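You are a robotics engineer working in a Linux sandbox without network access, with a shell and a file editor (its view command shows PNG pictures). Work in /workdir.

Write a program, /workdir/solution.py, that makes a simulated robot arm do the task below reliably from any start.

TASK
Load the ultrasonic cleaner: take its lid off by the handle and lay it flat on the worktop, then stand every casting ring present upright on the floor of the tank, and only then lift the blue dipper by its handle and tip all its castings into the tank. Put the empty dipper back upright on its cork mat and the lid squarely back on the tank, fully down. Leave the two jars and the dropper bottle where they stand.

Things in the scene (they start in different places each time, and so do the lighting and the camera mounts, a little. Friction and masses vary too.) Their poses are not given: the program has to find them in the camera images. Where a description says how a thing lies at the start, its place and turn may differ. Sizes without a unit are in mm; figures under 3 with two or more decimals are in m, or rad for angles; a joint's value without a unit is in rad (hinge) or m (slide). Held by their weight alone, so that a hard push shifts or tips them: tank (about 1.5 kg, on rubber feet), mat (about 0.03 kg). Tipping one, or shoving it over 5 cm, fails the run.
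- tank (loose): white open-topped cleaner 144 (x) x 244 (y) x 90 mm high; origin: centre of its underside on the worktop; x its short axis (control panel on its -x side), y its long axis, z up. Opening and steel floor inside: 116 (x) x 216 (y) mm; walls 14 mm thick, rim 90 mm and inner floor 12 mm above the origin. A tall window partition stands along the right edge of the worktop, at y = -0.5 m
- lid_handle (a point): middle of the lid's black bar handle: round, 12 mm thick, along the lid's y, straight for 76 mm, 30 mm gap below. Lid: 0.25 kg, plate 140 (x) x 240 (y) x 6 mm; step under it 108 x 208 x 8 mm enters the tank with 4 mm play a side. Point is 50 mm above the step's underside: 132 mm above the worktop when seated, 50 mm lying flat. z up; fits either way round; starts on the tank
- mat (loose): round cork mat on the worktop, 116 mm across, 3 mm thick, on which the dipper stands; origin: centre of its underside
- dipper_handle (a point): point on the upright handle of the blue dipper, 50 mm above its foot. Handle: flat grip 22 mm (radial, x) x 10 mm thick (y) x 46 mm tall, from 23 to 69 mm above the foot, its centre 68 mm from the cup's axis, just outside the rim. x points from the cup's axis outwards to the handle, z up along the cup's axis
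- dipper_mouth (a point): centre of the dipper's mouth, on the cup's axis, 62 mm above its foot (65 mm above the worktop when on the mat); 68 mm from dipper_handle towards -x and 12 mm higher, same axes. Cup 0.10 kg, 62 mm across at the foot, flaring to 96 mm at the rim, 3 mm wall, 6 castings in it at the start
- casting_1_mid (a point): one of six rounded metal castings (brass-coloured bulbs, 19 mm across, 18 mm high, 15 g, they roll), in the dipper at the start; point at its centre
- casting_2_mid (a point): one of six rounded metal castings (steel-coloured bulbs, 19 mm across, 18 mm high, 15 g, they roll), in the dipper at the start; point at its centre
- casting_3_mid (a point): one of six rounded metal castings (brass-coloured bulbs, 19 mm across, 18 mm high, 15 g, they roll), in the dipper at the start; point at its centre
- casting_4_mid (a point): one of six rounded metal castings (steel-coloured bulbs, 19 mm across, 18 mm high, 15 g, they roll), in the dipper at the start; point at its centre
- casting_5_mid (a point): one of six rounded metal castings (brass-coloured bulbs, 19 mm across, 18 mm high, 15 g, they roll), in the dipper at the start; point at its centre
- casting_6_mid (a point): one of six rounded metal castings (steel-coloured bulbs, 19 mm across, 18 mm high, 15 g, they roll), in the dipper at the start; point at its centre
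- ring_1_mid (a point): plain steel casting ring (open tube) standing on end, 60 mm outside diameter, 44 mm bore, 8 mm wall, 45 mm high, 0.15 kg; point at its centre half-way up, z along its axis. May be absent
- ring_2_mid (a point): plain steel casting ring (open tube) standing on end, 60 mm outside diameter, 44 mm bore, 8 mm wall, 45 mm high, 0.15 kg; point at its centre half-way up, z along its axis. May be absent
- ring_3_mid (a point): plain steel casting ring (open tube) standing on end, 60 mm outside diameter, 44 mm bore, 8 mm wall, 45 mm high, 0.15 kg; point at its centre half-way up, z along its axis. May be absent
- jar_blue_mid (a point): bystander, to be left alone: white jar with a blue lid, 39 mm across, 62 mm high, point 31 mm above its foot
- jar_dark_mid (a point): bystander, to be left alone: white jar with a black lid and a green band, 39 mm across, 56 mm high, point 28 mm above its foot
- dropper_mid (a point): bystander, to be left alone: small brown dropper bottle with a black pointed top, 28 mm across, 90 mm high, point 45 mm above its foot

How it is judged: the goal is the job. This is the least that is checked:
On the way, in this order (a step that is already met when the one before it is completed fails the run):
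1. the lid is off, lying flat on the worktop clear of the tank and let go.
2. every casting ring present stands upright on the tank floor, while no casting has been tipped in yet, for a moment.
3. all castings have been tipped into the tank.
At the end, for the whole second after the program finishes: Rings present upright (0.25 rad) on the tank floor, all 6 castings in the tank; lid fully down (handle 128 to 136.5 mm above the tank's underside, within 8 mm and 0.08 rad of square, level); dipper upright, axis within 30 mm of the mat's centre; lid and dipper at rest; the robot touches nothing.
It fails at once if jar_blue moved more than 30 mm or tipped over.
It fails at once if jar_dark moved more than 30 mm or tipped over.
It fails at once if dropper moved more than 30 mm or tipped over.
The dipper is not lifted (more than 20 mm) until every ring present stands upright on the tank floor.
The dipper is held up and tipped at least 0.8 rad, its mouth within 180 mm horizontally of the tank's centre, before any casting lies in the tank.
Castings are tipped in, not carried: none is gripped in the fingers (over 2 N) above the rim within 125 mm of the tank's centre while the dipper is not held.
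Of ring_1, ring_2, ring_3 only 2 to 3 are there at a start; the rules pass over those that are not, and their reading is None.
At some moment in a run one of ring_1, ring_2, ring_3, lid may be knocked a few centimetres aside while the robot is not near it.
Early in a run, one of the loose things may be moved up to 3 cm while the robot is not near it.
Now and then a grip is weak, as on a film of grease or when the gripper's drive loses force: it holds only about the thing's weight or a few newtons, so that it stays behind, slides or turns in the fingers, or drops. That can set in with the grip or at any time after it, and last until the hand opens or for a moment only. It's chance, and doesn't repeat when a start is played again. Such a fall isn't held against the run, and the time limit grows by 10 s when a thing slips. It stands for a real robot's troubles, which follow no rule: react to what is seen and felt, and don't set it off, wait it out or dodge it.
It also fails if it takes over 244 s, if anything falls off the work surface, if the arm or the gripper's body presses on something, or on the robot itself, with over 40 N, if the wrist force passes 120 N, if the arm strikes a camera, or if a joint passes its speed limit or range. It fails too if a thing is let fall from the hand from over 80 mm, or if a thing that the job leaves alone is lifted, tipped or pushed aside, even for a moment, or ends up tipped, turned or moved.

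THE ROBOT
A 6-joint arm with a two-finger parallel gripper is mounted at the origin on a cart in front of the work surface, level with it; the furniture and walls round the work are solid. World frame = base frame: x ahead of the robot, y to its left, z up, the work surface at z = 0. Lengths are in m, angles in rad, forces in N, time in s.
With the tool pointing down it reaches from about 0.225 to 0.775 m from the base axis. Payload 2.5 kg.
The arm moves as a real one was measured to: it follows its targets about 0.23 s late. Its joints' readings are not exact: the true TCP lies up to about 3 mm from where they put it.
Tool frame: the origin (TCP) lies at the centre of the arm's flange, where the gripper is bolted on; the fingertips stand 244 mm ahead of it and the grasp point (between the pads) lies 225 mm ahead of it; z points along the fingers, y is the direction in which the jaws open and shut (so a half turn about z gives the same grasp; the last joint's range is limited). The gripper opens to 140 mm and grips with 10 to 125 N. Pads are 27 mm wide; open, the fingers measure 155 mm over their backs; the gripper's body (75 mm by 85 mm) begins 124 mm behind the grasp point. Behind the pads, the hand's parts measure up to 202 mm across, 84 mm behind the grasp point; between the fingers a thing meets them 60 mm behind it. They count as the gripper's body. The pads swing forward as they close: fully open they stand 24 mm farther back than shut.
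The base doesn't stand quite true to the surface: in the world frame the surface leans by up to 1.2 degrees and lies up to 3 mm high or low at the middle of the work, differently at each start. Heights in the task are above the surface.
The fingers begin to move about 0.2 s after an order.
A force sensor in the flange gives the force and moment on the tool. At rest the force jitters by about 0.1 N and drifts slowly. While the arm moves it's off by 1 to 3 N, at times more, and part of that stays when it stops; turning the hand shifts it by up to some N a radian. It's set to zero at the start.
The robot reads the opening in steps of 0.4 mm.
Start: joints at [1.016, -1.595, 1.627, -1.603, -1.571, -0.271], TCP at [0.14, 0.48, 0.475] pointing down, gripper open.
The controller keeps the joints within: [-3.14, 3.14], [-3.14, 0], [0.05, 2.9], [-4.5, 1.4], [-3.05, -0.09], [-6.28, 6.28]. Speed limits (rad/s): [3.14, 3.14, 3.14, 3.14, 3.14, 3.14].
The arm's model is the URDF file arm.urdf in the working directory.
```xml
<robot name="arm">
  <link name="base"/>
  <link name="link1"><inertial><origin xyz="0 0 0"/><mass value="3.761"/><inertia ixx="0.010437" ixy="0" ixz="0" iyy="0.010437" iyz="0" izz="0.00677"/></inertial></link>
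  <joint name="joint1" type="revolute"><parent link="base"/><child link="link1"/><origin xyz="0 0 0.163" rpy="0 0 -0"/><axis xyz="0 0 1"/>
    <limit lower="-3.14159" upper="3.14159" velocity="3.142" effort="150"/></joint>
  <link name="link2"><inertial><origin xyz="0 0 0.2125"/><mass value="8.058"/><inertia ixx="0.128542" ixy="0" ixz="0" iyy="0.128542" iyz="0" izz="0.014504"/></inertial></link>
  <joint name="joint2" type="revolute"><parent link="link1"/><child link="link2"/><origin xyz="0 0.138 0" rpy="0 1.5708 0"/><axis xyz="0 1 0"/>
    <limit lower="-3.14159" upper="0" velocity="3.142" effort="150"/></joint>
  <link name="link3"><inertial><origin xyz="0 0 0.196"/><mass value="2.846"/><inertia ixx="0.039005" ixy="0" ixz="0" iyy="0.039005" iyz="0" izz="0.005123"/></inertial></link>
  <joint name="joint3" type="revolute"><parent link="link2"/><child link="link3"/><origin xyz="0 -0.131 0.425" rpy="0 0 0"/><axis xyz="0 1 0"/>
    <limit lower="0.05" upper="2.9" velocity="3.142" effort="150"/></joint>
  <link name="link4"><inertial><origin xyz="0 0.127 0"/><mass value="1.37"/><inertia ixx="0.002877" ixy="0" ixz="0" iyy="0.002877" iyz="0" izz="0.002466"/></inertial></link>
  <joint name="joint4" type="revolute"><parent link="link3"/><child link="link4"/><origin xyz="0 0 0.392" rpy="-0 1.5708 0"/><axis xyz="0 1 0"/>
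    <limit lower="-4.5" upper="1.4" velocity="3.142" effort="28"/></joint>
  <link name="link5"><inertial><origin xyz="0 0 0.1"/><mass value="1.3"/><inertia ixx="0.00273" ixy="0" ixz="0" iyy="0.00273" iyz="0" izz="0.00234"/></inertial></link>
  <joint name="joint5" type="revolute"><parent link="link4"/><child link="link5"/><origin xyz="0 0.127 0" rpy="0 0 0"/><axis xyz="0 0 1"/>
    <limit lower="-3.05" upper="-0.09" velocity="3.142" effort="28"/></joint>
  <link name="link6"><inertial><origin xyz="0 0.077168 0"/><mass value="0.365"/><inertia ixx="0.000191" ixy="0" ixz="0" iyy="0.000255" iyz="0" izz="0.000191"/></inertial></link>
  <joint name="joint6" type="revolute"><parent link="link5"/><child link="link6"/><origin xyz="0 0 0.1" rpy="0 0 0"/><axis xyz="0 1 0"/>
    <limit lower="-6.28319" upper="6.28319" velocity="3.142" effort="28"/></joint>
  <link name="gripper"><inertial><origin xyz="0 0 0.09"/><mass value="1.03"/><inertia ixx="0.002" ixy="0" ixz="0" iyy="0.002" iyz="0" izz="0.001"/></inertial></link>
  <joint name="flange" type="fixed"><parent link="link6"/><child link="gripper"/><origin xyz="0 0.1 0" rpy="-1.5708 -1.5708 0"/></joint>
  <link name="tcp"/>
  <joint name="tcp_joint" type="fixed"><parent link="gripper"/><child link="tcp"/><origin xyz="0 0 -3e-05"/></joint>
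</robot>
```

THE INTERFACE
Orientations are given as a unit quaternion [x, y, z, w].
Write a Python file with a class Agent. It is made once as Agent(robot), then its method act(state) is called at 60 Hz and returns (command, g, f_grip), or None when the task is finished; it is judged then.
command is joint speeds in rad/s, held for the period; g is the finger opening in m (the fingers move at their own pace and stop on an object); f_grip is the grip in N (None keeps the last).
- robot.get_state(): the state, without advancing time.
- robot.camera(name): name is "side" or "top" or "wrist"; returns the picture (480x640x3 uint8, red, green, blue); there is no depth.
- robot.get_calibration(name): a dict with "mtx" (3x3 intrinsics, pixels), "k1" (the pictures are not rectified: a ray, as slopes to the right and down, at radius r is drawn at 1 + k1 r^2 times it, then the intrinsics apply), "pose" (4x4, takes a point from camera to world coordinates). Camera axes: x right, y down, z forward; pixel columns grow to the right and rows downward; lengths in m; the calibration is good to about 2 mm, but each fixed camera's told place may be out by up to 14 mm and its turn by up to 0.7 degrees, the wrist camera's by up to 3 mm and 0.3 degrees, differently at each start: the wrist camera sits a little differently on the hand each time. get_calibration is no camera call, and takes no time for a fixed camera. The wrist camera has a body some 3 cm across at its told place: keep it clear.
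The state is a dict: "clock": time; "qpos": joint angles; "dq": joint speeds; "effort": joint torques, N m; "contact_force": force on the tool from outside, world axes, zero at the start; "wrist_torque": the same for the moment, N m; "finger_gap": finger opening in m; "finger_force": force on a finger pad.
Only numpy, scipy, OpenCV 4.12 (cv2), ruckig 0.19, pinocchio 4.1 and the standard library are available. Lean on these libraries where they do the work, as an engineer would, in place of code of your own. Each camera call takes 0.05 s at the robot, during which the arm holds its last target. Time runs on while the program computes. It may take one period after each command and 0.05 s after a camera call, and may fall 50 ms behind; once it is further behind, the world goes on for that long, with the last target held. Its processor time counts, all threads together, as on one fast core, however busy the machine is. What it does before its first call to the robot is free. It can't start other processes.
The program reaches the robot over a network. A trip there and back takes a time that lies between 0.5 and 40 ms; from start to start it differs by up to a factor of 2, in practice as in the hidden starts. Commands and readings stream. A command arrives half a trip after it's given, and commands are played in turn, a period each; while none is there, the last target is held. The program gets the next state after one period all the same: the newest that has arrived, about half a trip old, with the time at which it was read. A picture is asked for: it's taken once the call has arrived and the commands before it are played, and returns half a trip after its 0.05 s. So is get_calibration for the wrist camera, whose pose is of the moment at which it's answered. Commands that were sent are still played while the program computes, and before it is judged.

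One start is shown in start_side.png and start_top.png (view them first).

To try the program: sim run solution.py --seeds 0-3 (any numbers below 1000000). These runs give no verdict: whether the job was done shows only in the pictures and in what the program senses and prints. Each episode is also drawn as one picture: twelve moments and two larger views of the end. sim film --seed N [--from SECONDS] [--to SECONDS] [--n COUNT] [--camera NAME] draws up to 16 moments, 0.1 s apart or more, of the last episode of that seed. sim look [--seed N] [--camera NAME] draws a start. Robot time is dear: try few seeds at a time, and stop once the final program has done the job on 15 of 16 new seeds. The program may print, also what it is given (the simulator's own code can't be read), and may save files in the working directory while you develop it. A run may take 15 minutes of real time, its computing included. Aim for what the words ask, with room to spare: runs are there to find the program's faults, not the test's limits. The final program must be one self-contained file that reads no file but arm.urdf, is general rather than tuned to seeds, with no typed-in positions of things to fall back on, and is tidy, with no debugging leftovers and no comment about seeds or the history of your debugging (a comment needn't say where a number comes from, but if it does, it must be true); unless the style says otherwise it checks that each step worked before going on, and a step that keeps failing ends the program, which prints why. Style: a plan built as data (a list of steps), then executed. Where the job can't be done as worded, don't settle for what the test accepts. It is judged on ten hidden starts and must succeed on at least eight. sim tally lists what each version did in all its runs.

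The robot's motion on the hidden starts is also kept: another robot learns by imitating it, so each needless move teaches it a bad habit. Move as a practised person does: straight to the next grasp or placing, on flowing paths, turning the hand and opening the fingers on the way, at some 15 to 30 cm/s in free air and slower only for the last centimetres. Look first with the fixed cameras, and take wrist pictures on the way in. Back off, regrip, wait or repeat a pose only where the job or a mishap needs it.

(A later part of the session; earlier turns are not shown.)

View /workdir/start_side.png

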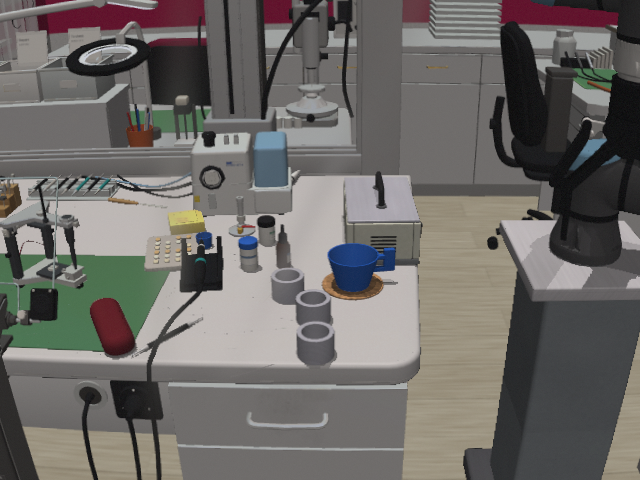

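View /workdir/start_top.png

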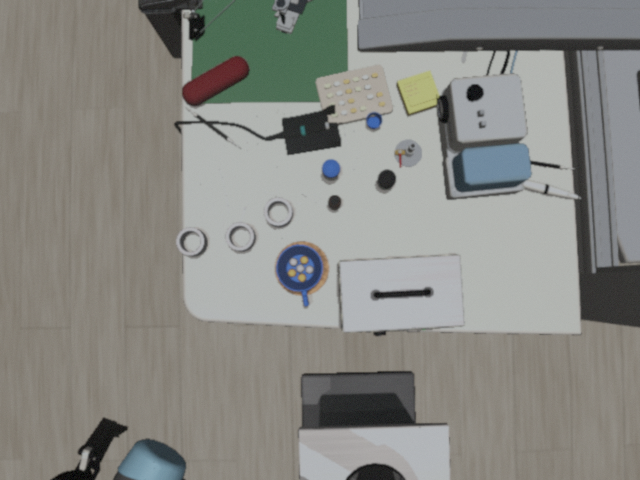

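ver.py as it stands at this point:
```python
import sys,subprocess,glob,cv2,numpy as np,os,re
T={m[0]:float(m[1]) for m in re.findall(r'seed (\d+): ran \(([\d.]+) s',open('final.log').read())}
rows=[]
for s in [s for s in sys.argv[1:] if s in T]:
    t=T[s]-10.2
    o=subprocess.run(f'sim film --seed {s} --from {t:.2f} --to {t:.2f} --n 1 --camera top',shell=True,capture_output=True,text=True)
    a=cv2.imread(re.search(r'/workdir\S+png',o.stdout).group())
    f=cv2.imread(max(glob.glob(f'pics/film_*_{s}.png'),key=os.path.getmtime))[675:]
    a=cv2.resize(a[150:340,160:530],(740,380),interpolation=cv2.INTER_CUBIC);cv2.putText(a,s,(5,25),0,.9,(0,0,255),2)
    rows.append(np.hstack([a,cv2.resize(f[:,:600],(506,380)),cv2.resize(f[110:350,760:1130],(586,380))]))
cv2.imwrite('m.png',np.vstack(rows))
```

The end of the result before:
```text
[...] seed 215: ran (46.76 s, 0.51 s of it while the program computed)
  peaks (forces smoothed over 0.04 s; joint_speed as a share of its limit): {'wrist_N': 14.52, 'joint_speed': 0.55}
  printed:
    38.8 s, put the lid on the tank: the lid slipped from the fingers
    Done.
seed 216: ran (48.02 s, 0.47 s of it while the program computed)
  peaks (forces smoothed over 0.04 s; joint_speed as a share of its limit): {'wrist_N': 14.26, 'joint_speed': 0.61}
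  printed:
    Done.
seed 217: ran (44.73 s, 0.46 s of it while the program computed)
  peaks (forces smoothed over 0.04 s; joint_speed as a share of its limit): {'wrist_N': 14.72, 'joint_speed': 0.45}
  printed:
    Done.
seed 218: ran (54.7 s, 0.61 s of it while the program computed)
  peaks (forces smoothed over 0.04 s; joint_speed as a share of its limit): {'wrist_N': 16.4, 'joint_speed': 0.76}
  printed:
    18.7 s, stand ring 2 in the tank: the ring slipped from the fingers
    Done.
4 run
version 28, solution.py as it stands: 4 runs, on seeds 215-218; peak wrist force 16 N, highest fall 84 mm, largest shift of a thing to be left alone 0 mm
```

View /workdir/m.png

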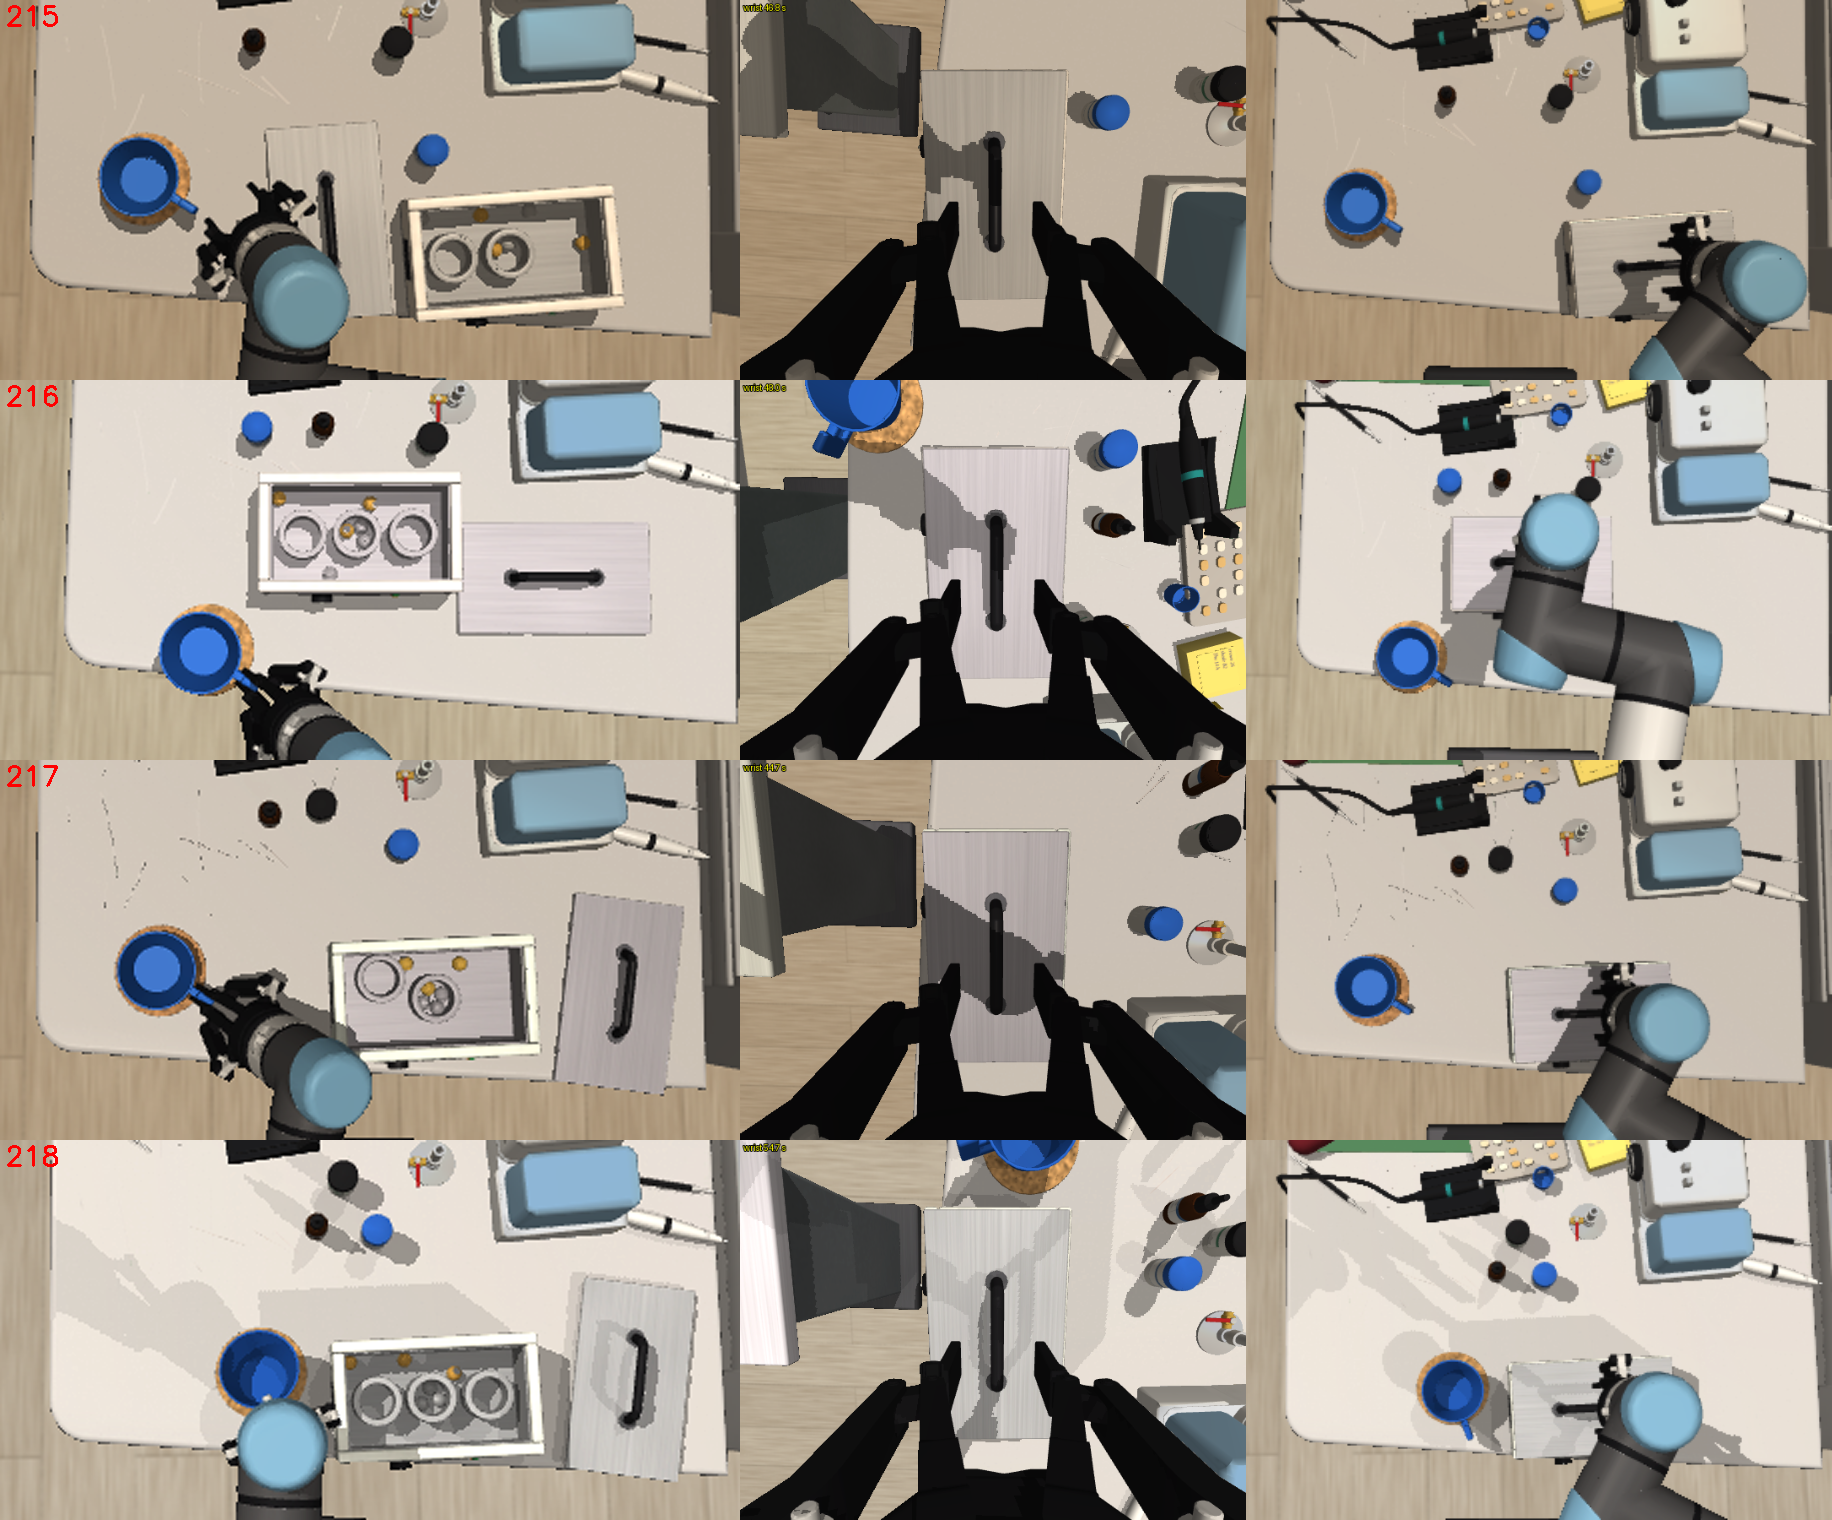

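```bash
cd /workdir; cp $(sim film --seed 216 --from 8 --to 36 --n 4 --camera top | grep -o '/workdir\S*png') m2.png; sim run solution.py --seeds 219-222 | tee -a final.log | grep -v drawn; sim tally | tail -1; python ver.py 219 220 221 222
```

View /workdir/m.png

View /workdir/m2.png

```text
seed 219: ran (53.25 s, 0.56 s of it while the program computed)
  peaks (forces smoothed over 0.04 s; joint_speed as a share of its limit): {'wrist_N': 22.42, 'joint_speed': 0.85}
  printed:
    25.0 s, stand ring 3 in the tank: the ring slipped from the fingers
    Done.
seed 220: ran (52.25 s, 0.76 s of it while the program computed)
  peaks (forces smoothed over 0.04 s; joint_speed as a share of its limit): {'wrist_N': 17.85, 'joint_speed': 0.47}
  printed:
    Done.
seed 221: ran (48.63 s, 0.37 s of it while the program computed)
  peaks (forces smoothed over 0.04 s; joint_speed as a share of its limit): {'wrist_N': 15.13, 'joint_speed': 0.56}
  printed:
    Done.
seed 222: ran (49.89 s, 0.55 s of it while the program computed)
  peaks (forces smoothed over 0.04 s; joint_speed as a share of its limit): {'wrist_N': 13.5, 'joint_speed': 0.64}
  printed:
    Done.
4 run
version 28, solution.py as it stands: 8 runs, on seeds 215-222; peak wrist force 22 N, highest fall 84 mm, largest shift of a thing to be left alone 0 mm
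```

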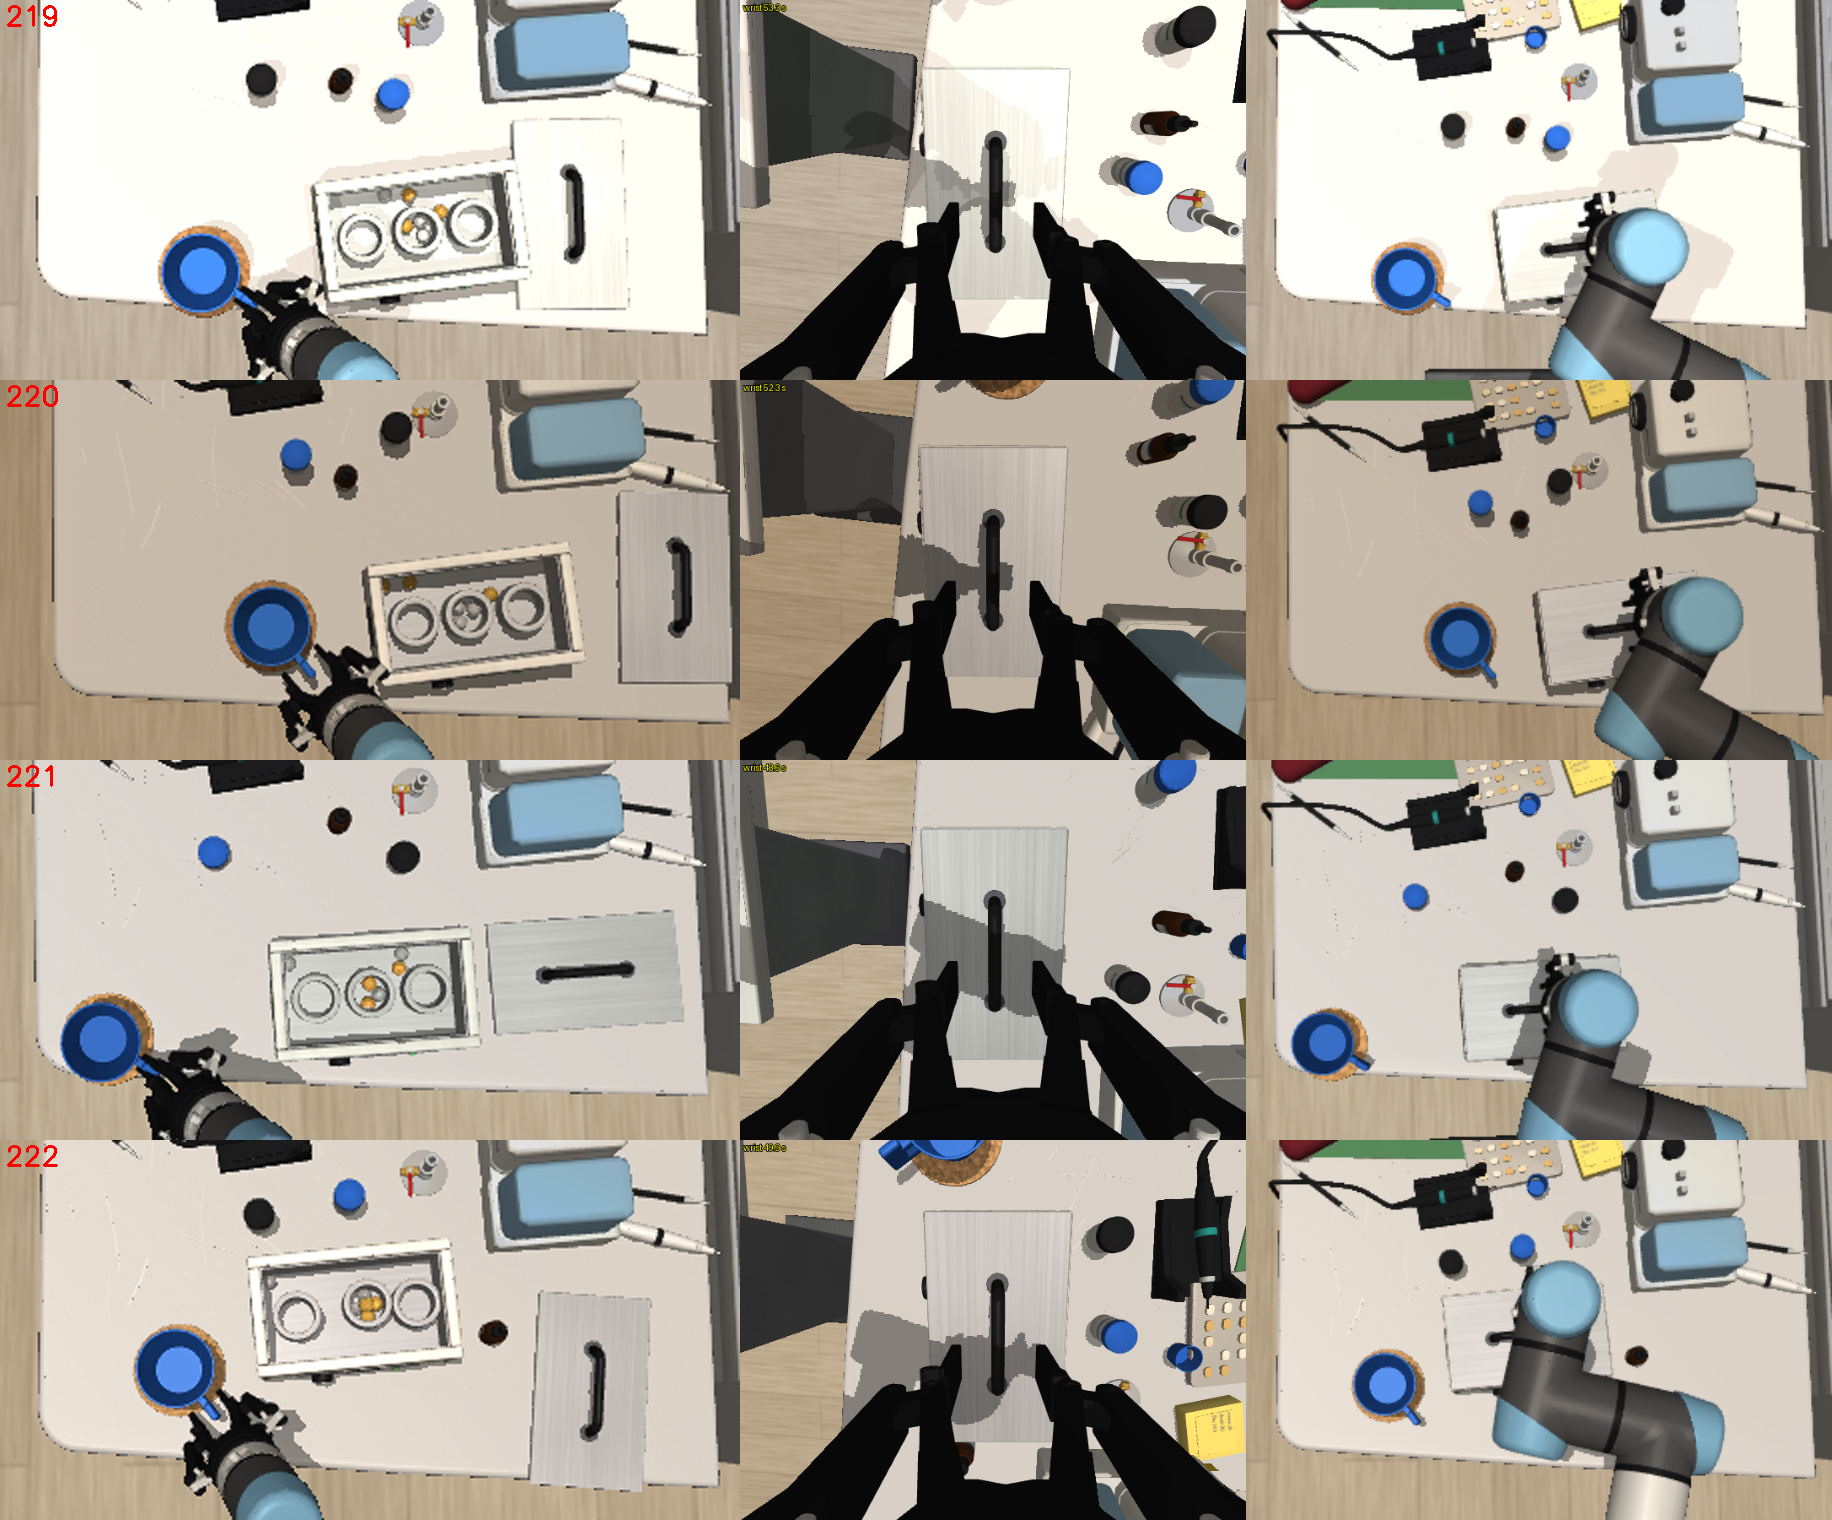

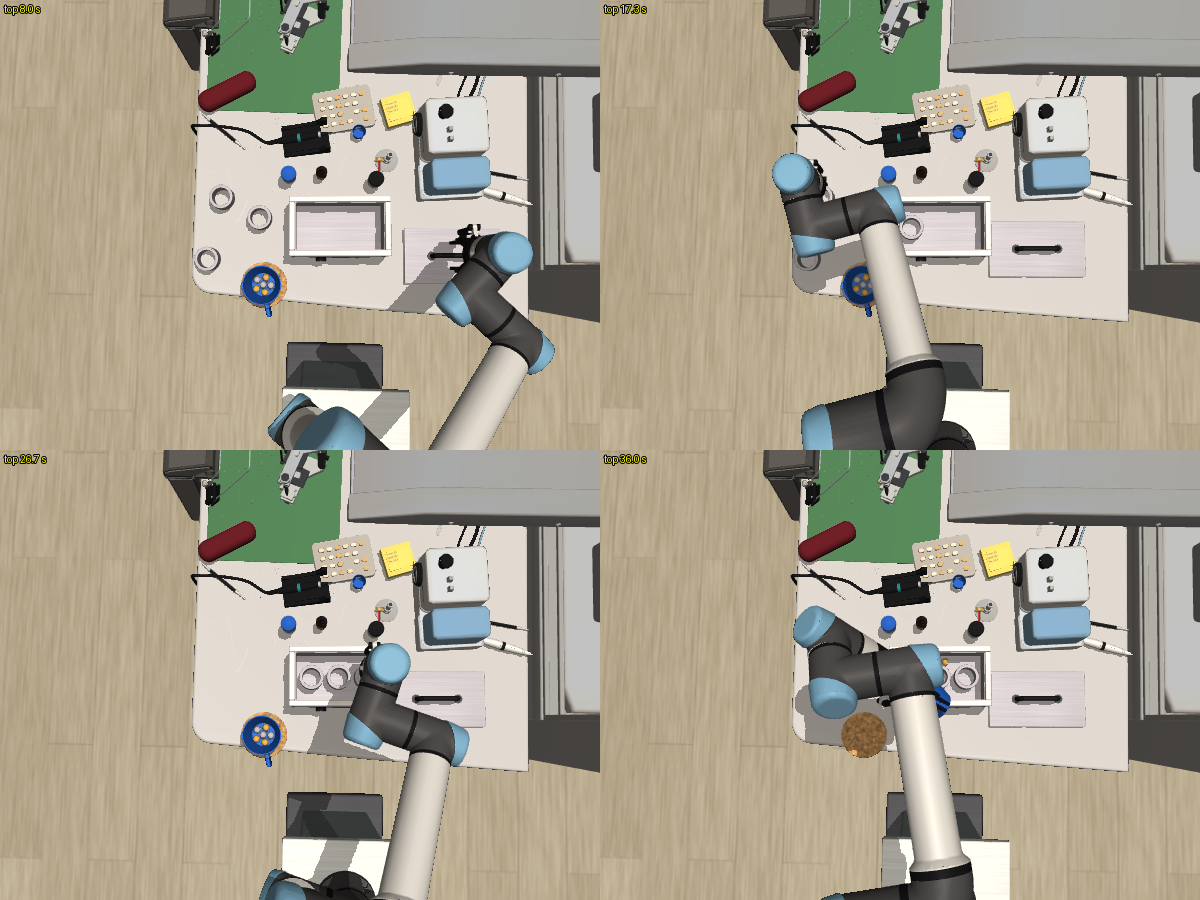

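```bash
cd /workdir; sim run solution.py --seeds 223-226 | tee -a final.log | grep -v drawn; sim tally | tail -1; python ver.py 223 224 225 226
```

View /workdir/m.png

```text
seed 223: ran (49.55 s, 0.52 s of it while the program computed)
  peaks (forces smoothed over 0.04 s; joint_speed as a share of its limit): {'wrist_N': 14.97, 'joint_speed': 0.76}
  printed:
    Done.
seed 224: ran (49.33 s, 0.47 s of it while the program computed)
  peaks (forces smoothed over 0.04 s; joint_speed as a share of its limit): {'wrist_N': 16.38, 'joint_speed': 0.78}
  printed:
    Done.
seed 225: ran (44.08 s, 0.49 s of it while the program computed)
  peaks (forces smoothed over 0.04 s; joint_speed as a share of its limit): {'wrist_N': 11.98, 'joint_speed': 0.67}
  printed:
    Done.
seed 226: ran (49.13 s, 0.47 s of it while the program computed)
  peaks (forces smoothed over 0.04 s; joint_speed as a share of its limit): {'wrist_N': 15.14, 'joint_speed': 0.66}
  printed:
    Done.
4 run
version 28, solution.py as it stands: 12 runs, on seeds 215-226; peak wrist force 22 N, highest fall 84 mm, largest shift of a thing to be left alone 0 mm
```

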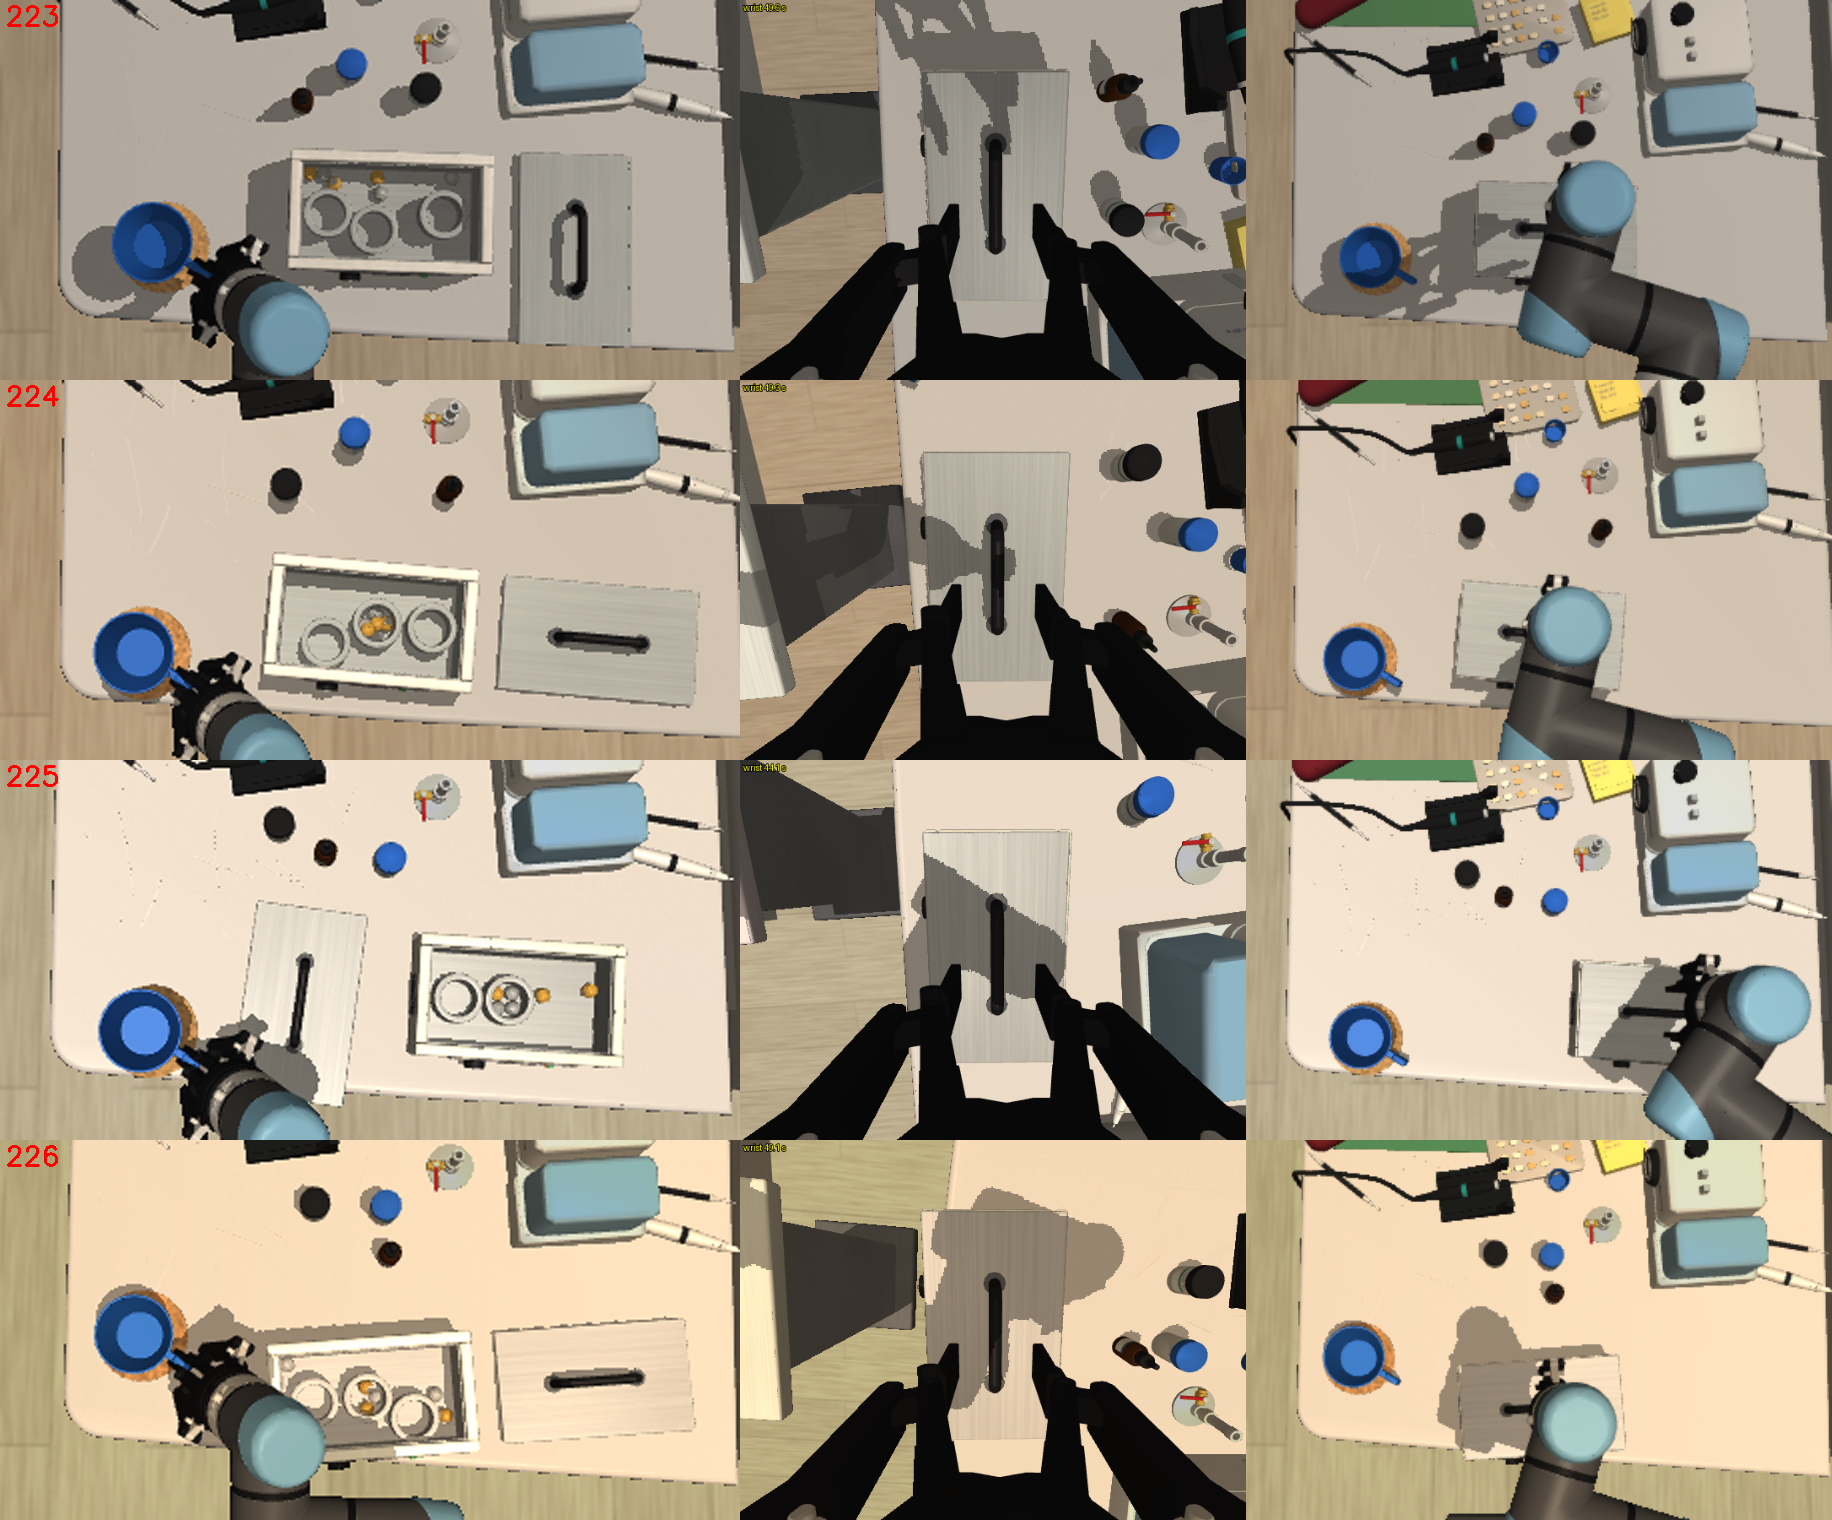

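```bash
cd /workdir; sim run solution.py --seeds 227-230 | tee -a final.log | grep -v drawn; sim tally | tail -13; python ver.py 227 228 229 230
```

View /workdir/m.png

```text
seed 227: ran (52.23 s, 0.56 s of it while the program computed)
  peaks (forces smoothed over 0.04 s; joint_speed as a share of its limit): {'wrist_N': 15.7, 'joint_speed': 0.75}
  printed:
    5.0 s, lay the lid on the worktop: the lid slipped from the fingers
    Done.
seed 228: ran (42.58 s, 0.51 s of it while the program computed)
  peaks (forces smoothed over 0.04 s; joint_speed as a share of its limit): {'wrist_N': 15.08, 'joint_speed': 0.8}
  printed:
    Done.
seed 229: ran (51.01 s, 0.42 s of it while the program computed)
  peaks (forces smoothed over 0.04 s; joint_speed as a share of its limit): {'wrist_N': 17.38, 'joint_speed': 0.71}
  printed:
    Done.
seed 230: ran (43.84 s, 0.49 s of it while the program computed)
  peaks (forces smoothed over 0.04 s; joint_speed as a share of its limit): {'wrist_N': 13.53, 'joint_speed': 0.52}
  printed:
    Done.
4 run
versions 1-16: 81 runs
version 17, solution.py: 8 runs, on seeds 104-111; peak wrist force 120 N, highest fall 91 mm, largest shift of a thing to be left alone 0 mm
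version 18, dev.py: 2 runs, on seeds 101,111; peak wrist force 18 N, highest fall 65 mm, largest shift of a thing to be left alone 0 mm
version 19, dev.py: 1 runs, on seeds 11; peak wrist force 15 N, highest fall 8 mm, largest shift of a thing to be left alone 0 mm
version 20, dev.py: 1 runs, on seeds 11; peak wrist force 16 N, highest fall 54 mm, largest shift of a thing to be left alone 0 mm
version 21, dev.py: 1 runs, on seeds 11; peak wrist force 16 N, highest fall 38 mm, largest shift of a thing to be left alone 0 mm
version 22, dev.py: 1 runs, on seeds 11; peak wrist force 18 N, highest fall 42 mm, largest shift of a thing to be left alone 0 mm
version 23, dev.py: 1 runs, on seeds 11; peak wrist force 16 N, highest fall 0 mm, largest shift of a thing to be left alone 0 mm
version 24, solution.py: 8 runs, on seeds 200-207; peak wrist force 19 N, highest fall 89 mm, largest shift of a thing to be left alone 0 mm
version 25, solution.py: 8 runs, on seeds 207-214; peak wrist force 52 N, highest fall 774 mm, largest shift of a thing to be left alone 0 mm
version 26, dev.py: 1 runs, on seeds 212; peak wrist force 16 N, highest fall 0 mm, largest shift of a thing to be left alone 0 mm
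version 27, dev.py: 1 runs, on seeds 214; peak wrist force 13 N, highest fall 87 mm, largest shift of a thing to be left alone 0 mm
version 28, solution.py as it stands: 16 runs, on seeds 215-230; peak wrist force 22 N, highest fall 84 mm, largest shift of a thing to be left alone 0 mm
```

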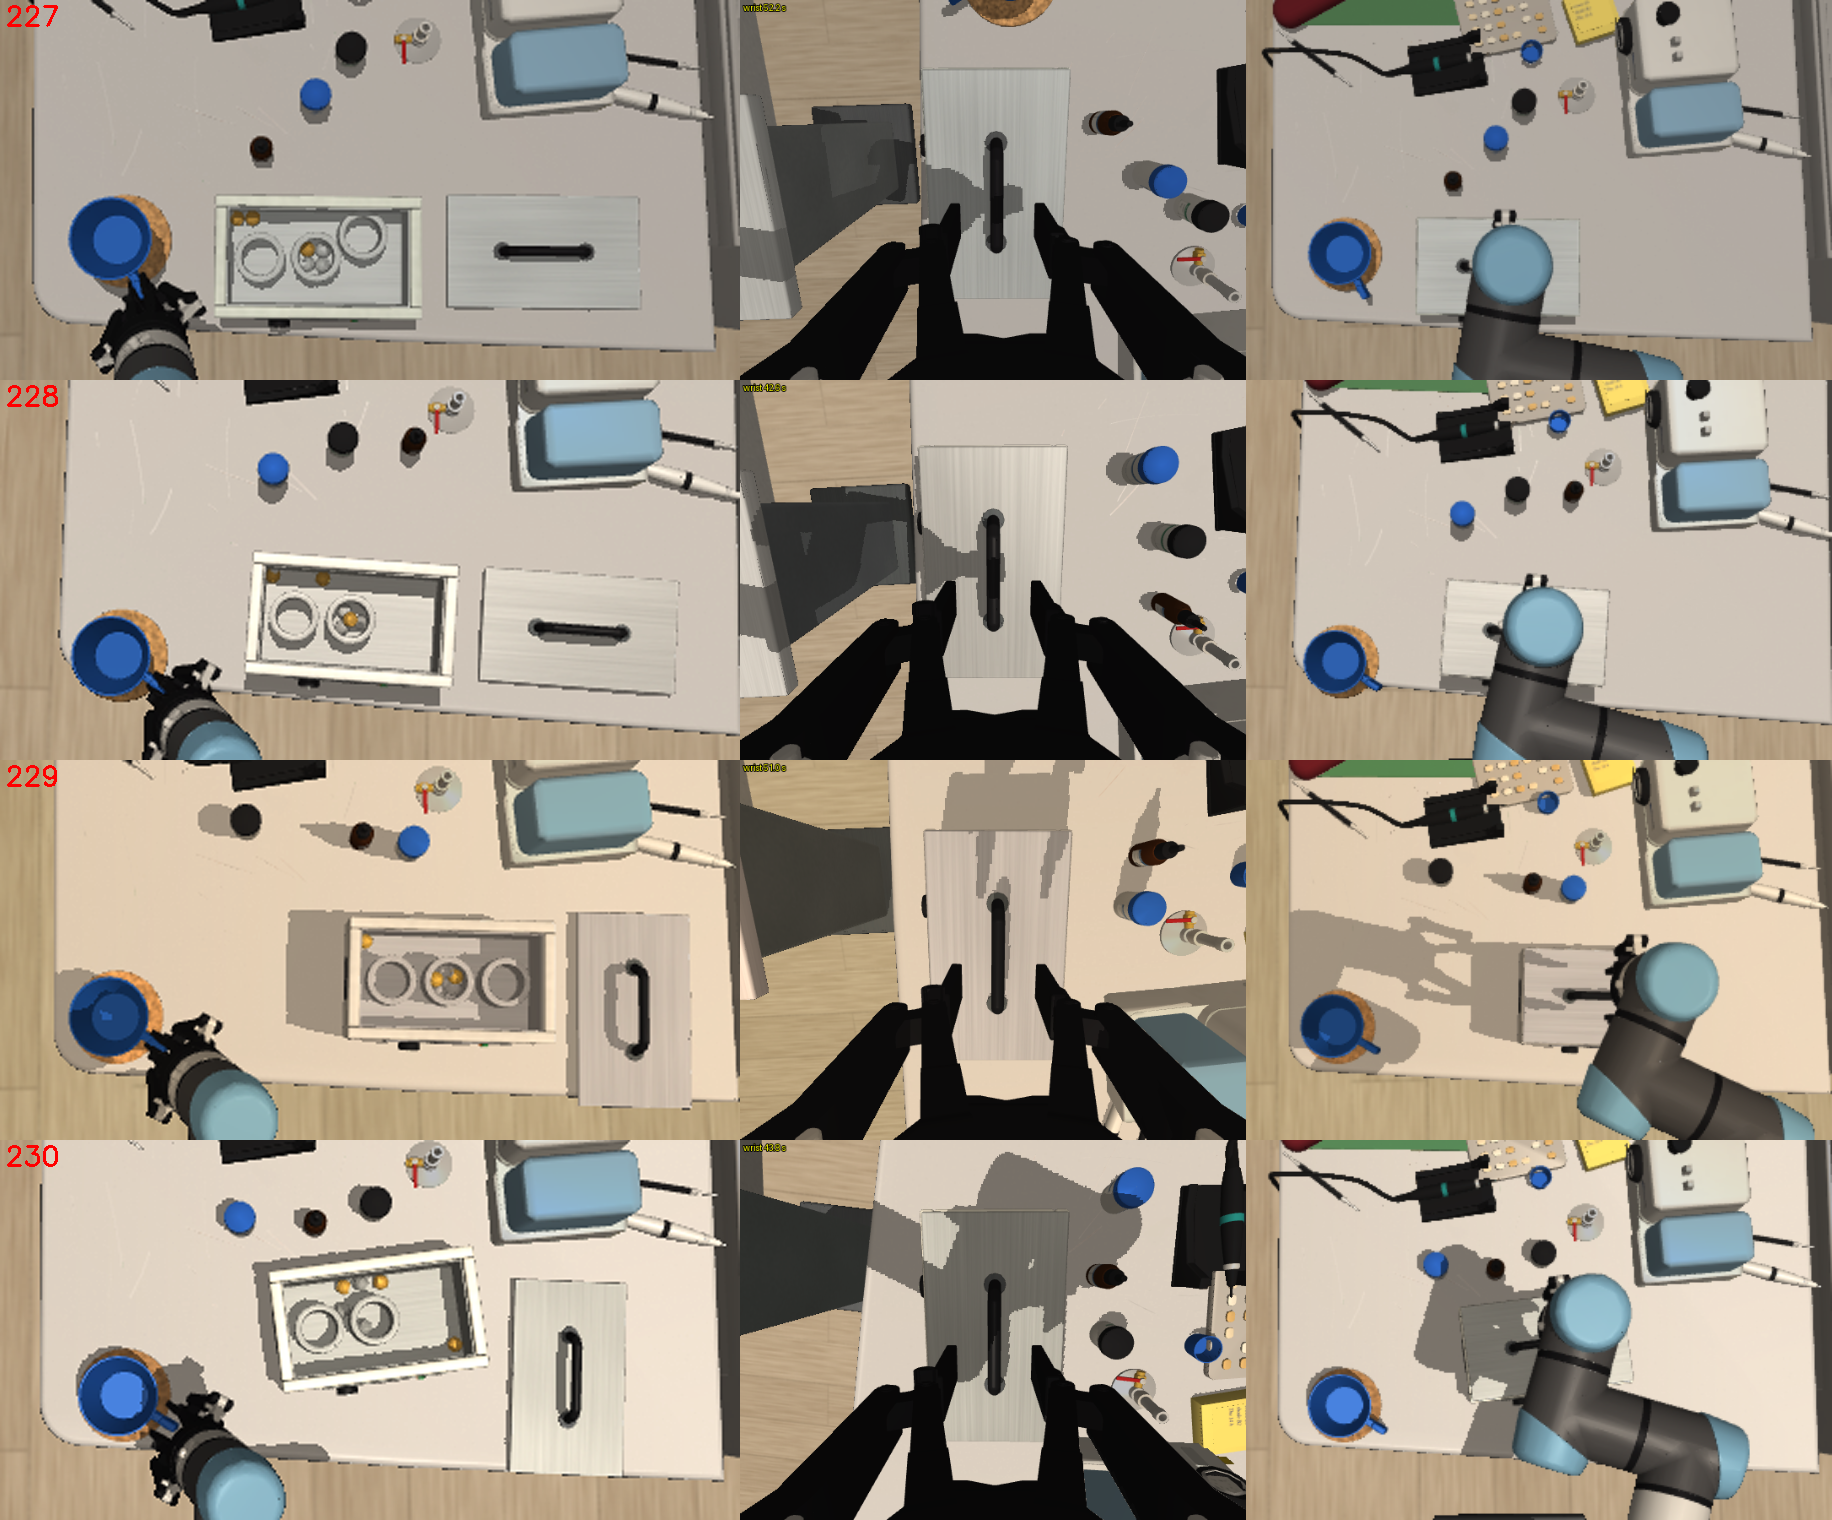

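```bash
cd /workdir; md5sum solution.py; wc -l solution.py; grep -nE "^import|^from|print\(|open\(|seed|debug|TODO" solution.py; grep -n "#" solution.py | grep -v "# ----\|# ====" | cut -c1-150
```

```text
25cb61e04599025d5c20ef5c3cfbba61  solution.py
1579 solution.py
11:import os
12:from collections import namedtuple
13:from functools import cache
14:from itertools import product
16:import cv2
17:import numpy as np
18:import pinocchio as pin
19:import ruckig
868:                    print(f"{self.state['clock']:.1f} s, {step.title}: {mishap}")
871:                print(f"Stopped: could not {step.title} in {ATTEMPTS} attempts.")
874:        print("Done.")
26:ELBOW = np.array([0.0, 0.06, 0.425])    # its outer end, in the upper arm's frame
27:SERVO_LEAD = 0.11       # s by which the targets lead the path, to cancel part of the arm's lag
28:SETTLE_TIME = 0.15      # s by which the arm still trails the path
34:MAX_PITCH = 0.95        # the most the hand leans to level a thing that has turned in the fingers
35:EASY_YAW = 0.9          # middle of the hand headings that the job needs
41:PARTITION = -0.458      # y of the face of the window partition's posts
46:ELBOW_LIMIT = -0.185    # x behind which the elbow nears the trunking at the robot's back
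47:ELBOW_GIVE = 0.015      # how much further it may go, so that paths bend smoothly
57:BEVEL = 0.0004          # a lit top face looks this much smaller than the thing
65:CUP_MIDDLE = np.array([0.0, 0.0, 0.042])    # turning about this point keeps the cup's lowest part level
67:CUP_HANG = 0.125                            # how far the cup can reach below the grasp point
68:POUR_HEADING = np.radians(65)               # away from the partition and from the wrist's singularity
69:POUR_PLACE = (-0.008, -0.058, 0.0)          # of the cup's middle, in the tank's frame
70:# Pitches of the hand, and heights, to try.  At first the lip dips below the rim; then the camera needs room.
74:Sighting = namedtuple("Sighting", "pose support")       # support: share of a model's edges that were found
148:# A model maps the eye's place in a thing's frame to its visible edges: rows of (point, tangent, shade).
149:# Seen from above, shade is 1 if the edge's left side (a loop's inside) is the brighter, -1 if the darker, else 0.
534:        self.rings = dict(enumerate(overhead.rings()))      # those still on the worktop
535:        self.loaded = {}                                    # those in the tank
539:        self.map_errors = []                                # wrist camera's places less the top camera's
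540:        self.heights = []                                   # measured points of the worktop
769:        self.bow = 0.0      # how far the hand is led ahead of its path, to keep the elbow forward
830:        self.held = None                    # the Thing in the fingers
831:        self.grasped = self.in_hand = None  # its pose in the tool frame, when it was taken and now
832:        self.last_seen = None               # where the step's thing was last known to be
833:        self.failures = 0                   # of the current step
834:        self.weak_periods = 0               # for how long the grip has felt weak
835:        self.rearranged = 0                 # how often a loaded ring had to be moved
1105:        if len(scene.loaded) < 2:       # from over the last slot too little of the tank shows
1191:        # The next attempt looks where the top camera shows a stray ring.
1207:        # A shifted model can match the other edge of a wall, so it must be clearly the better.
1240:        if not view.shows_blue(apply(dipper, HANDLE_TOP)):      # a finger may hide the handle until the hand arrives
```

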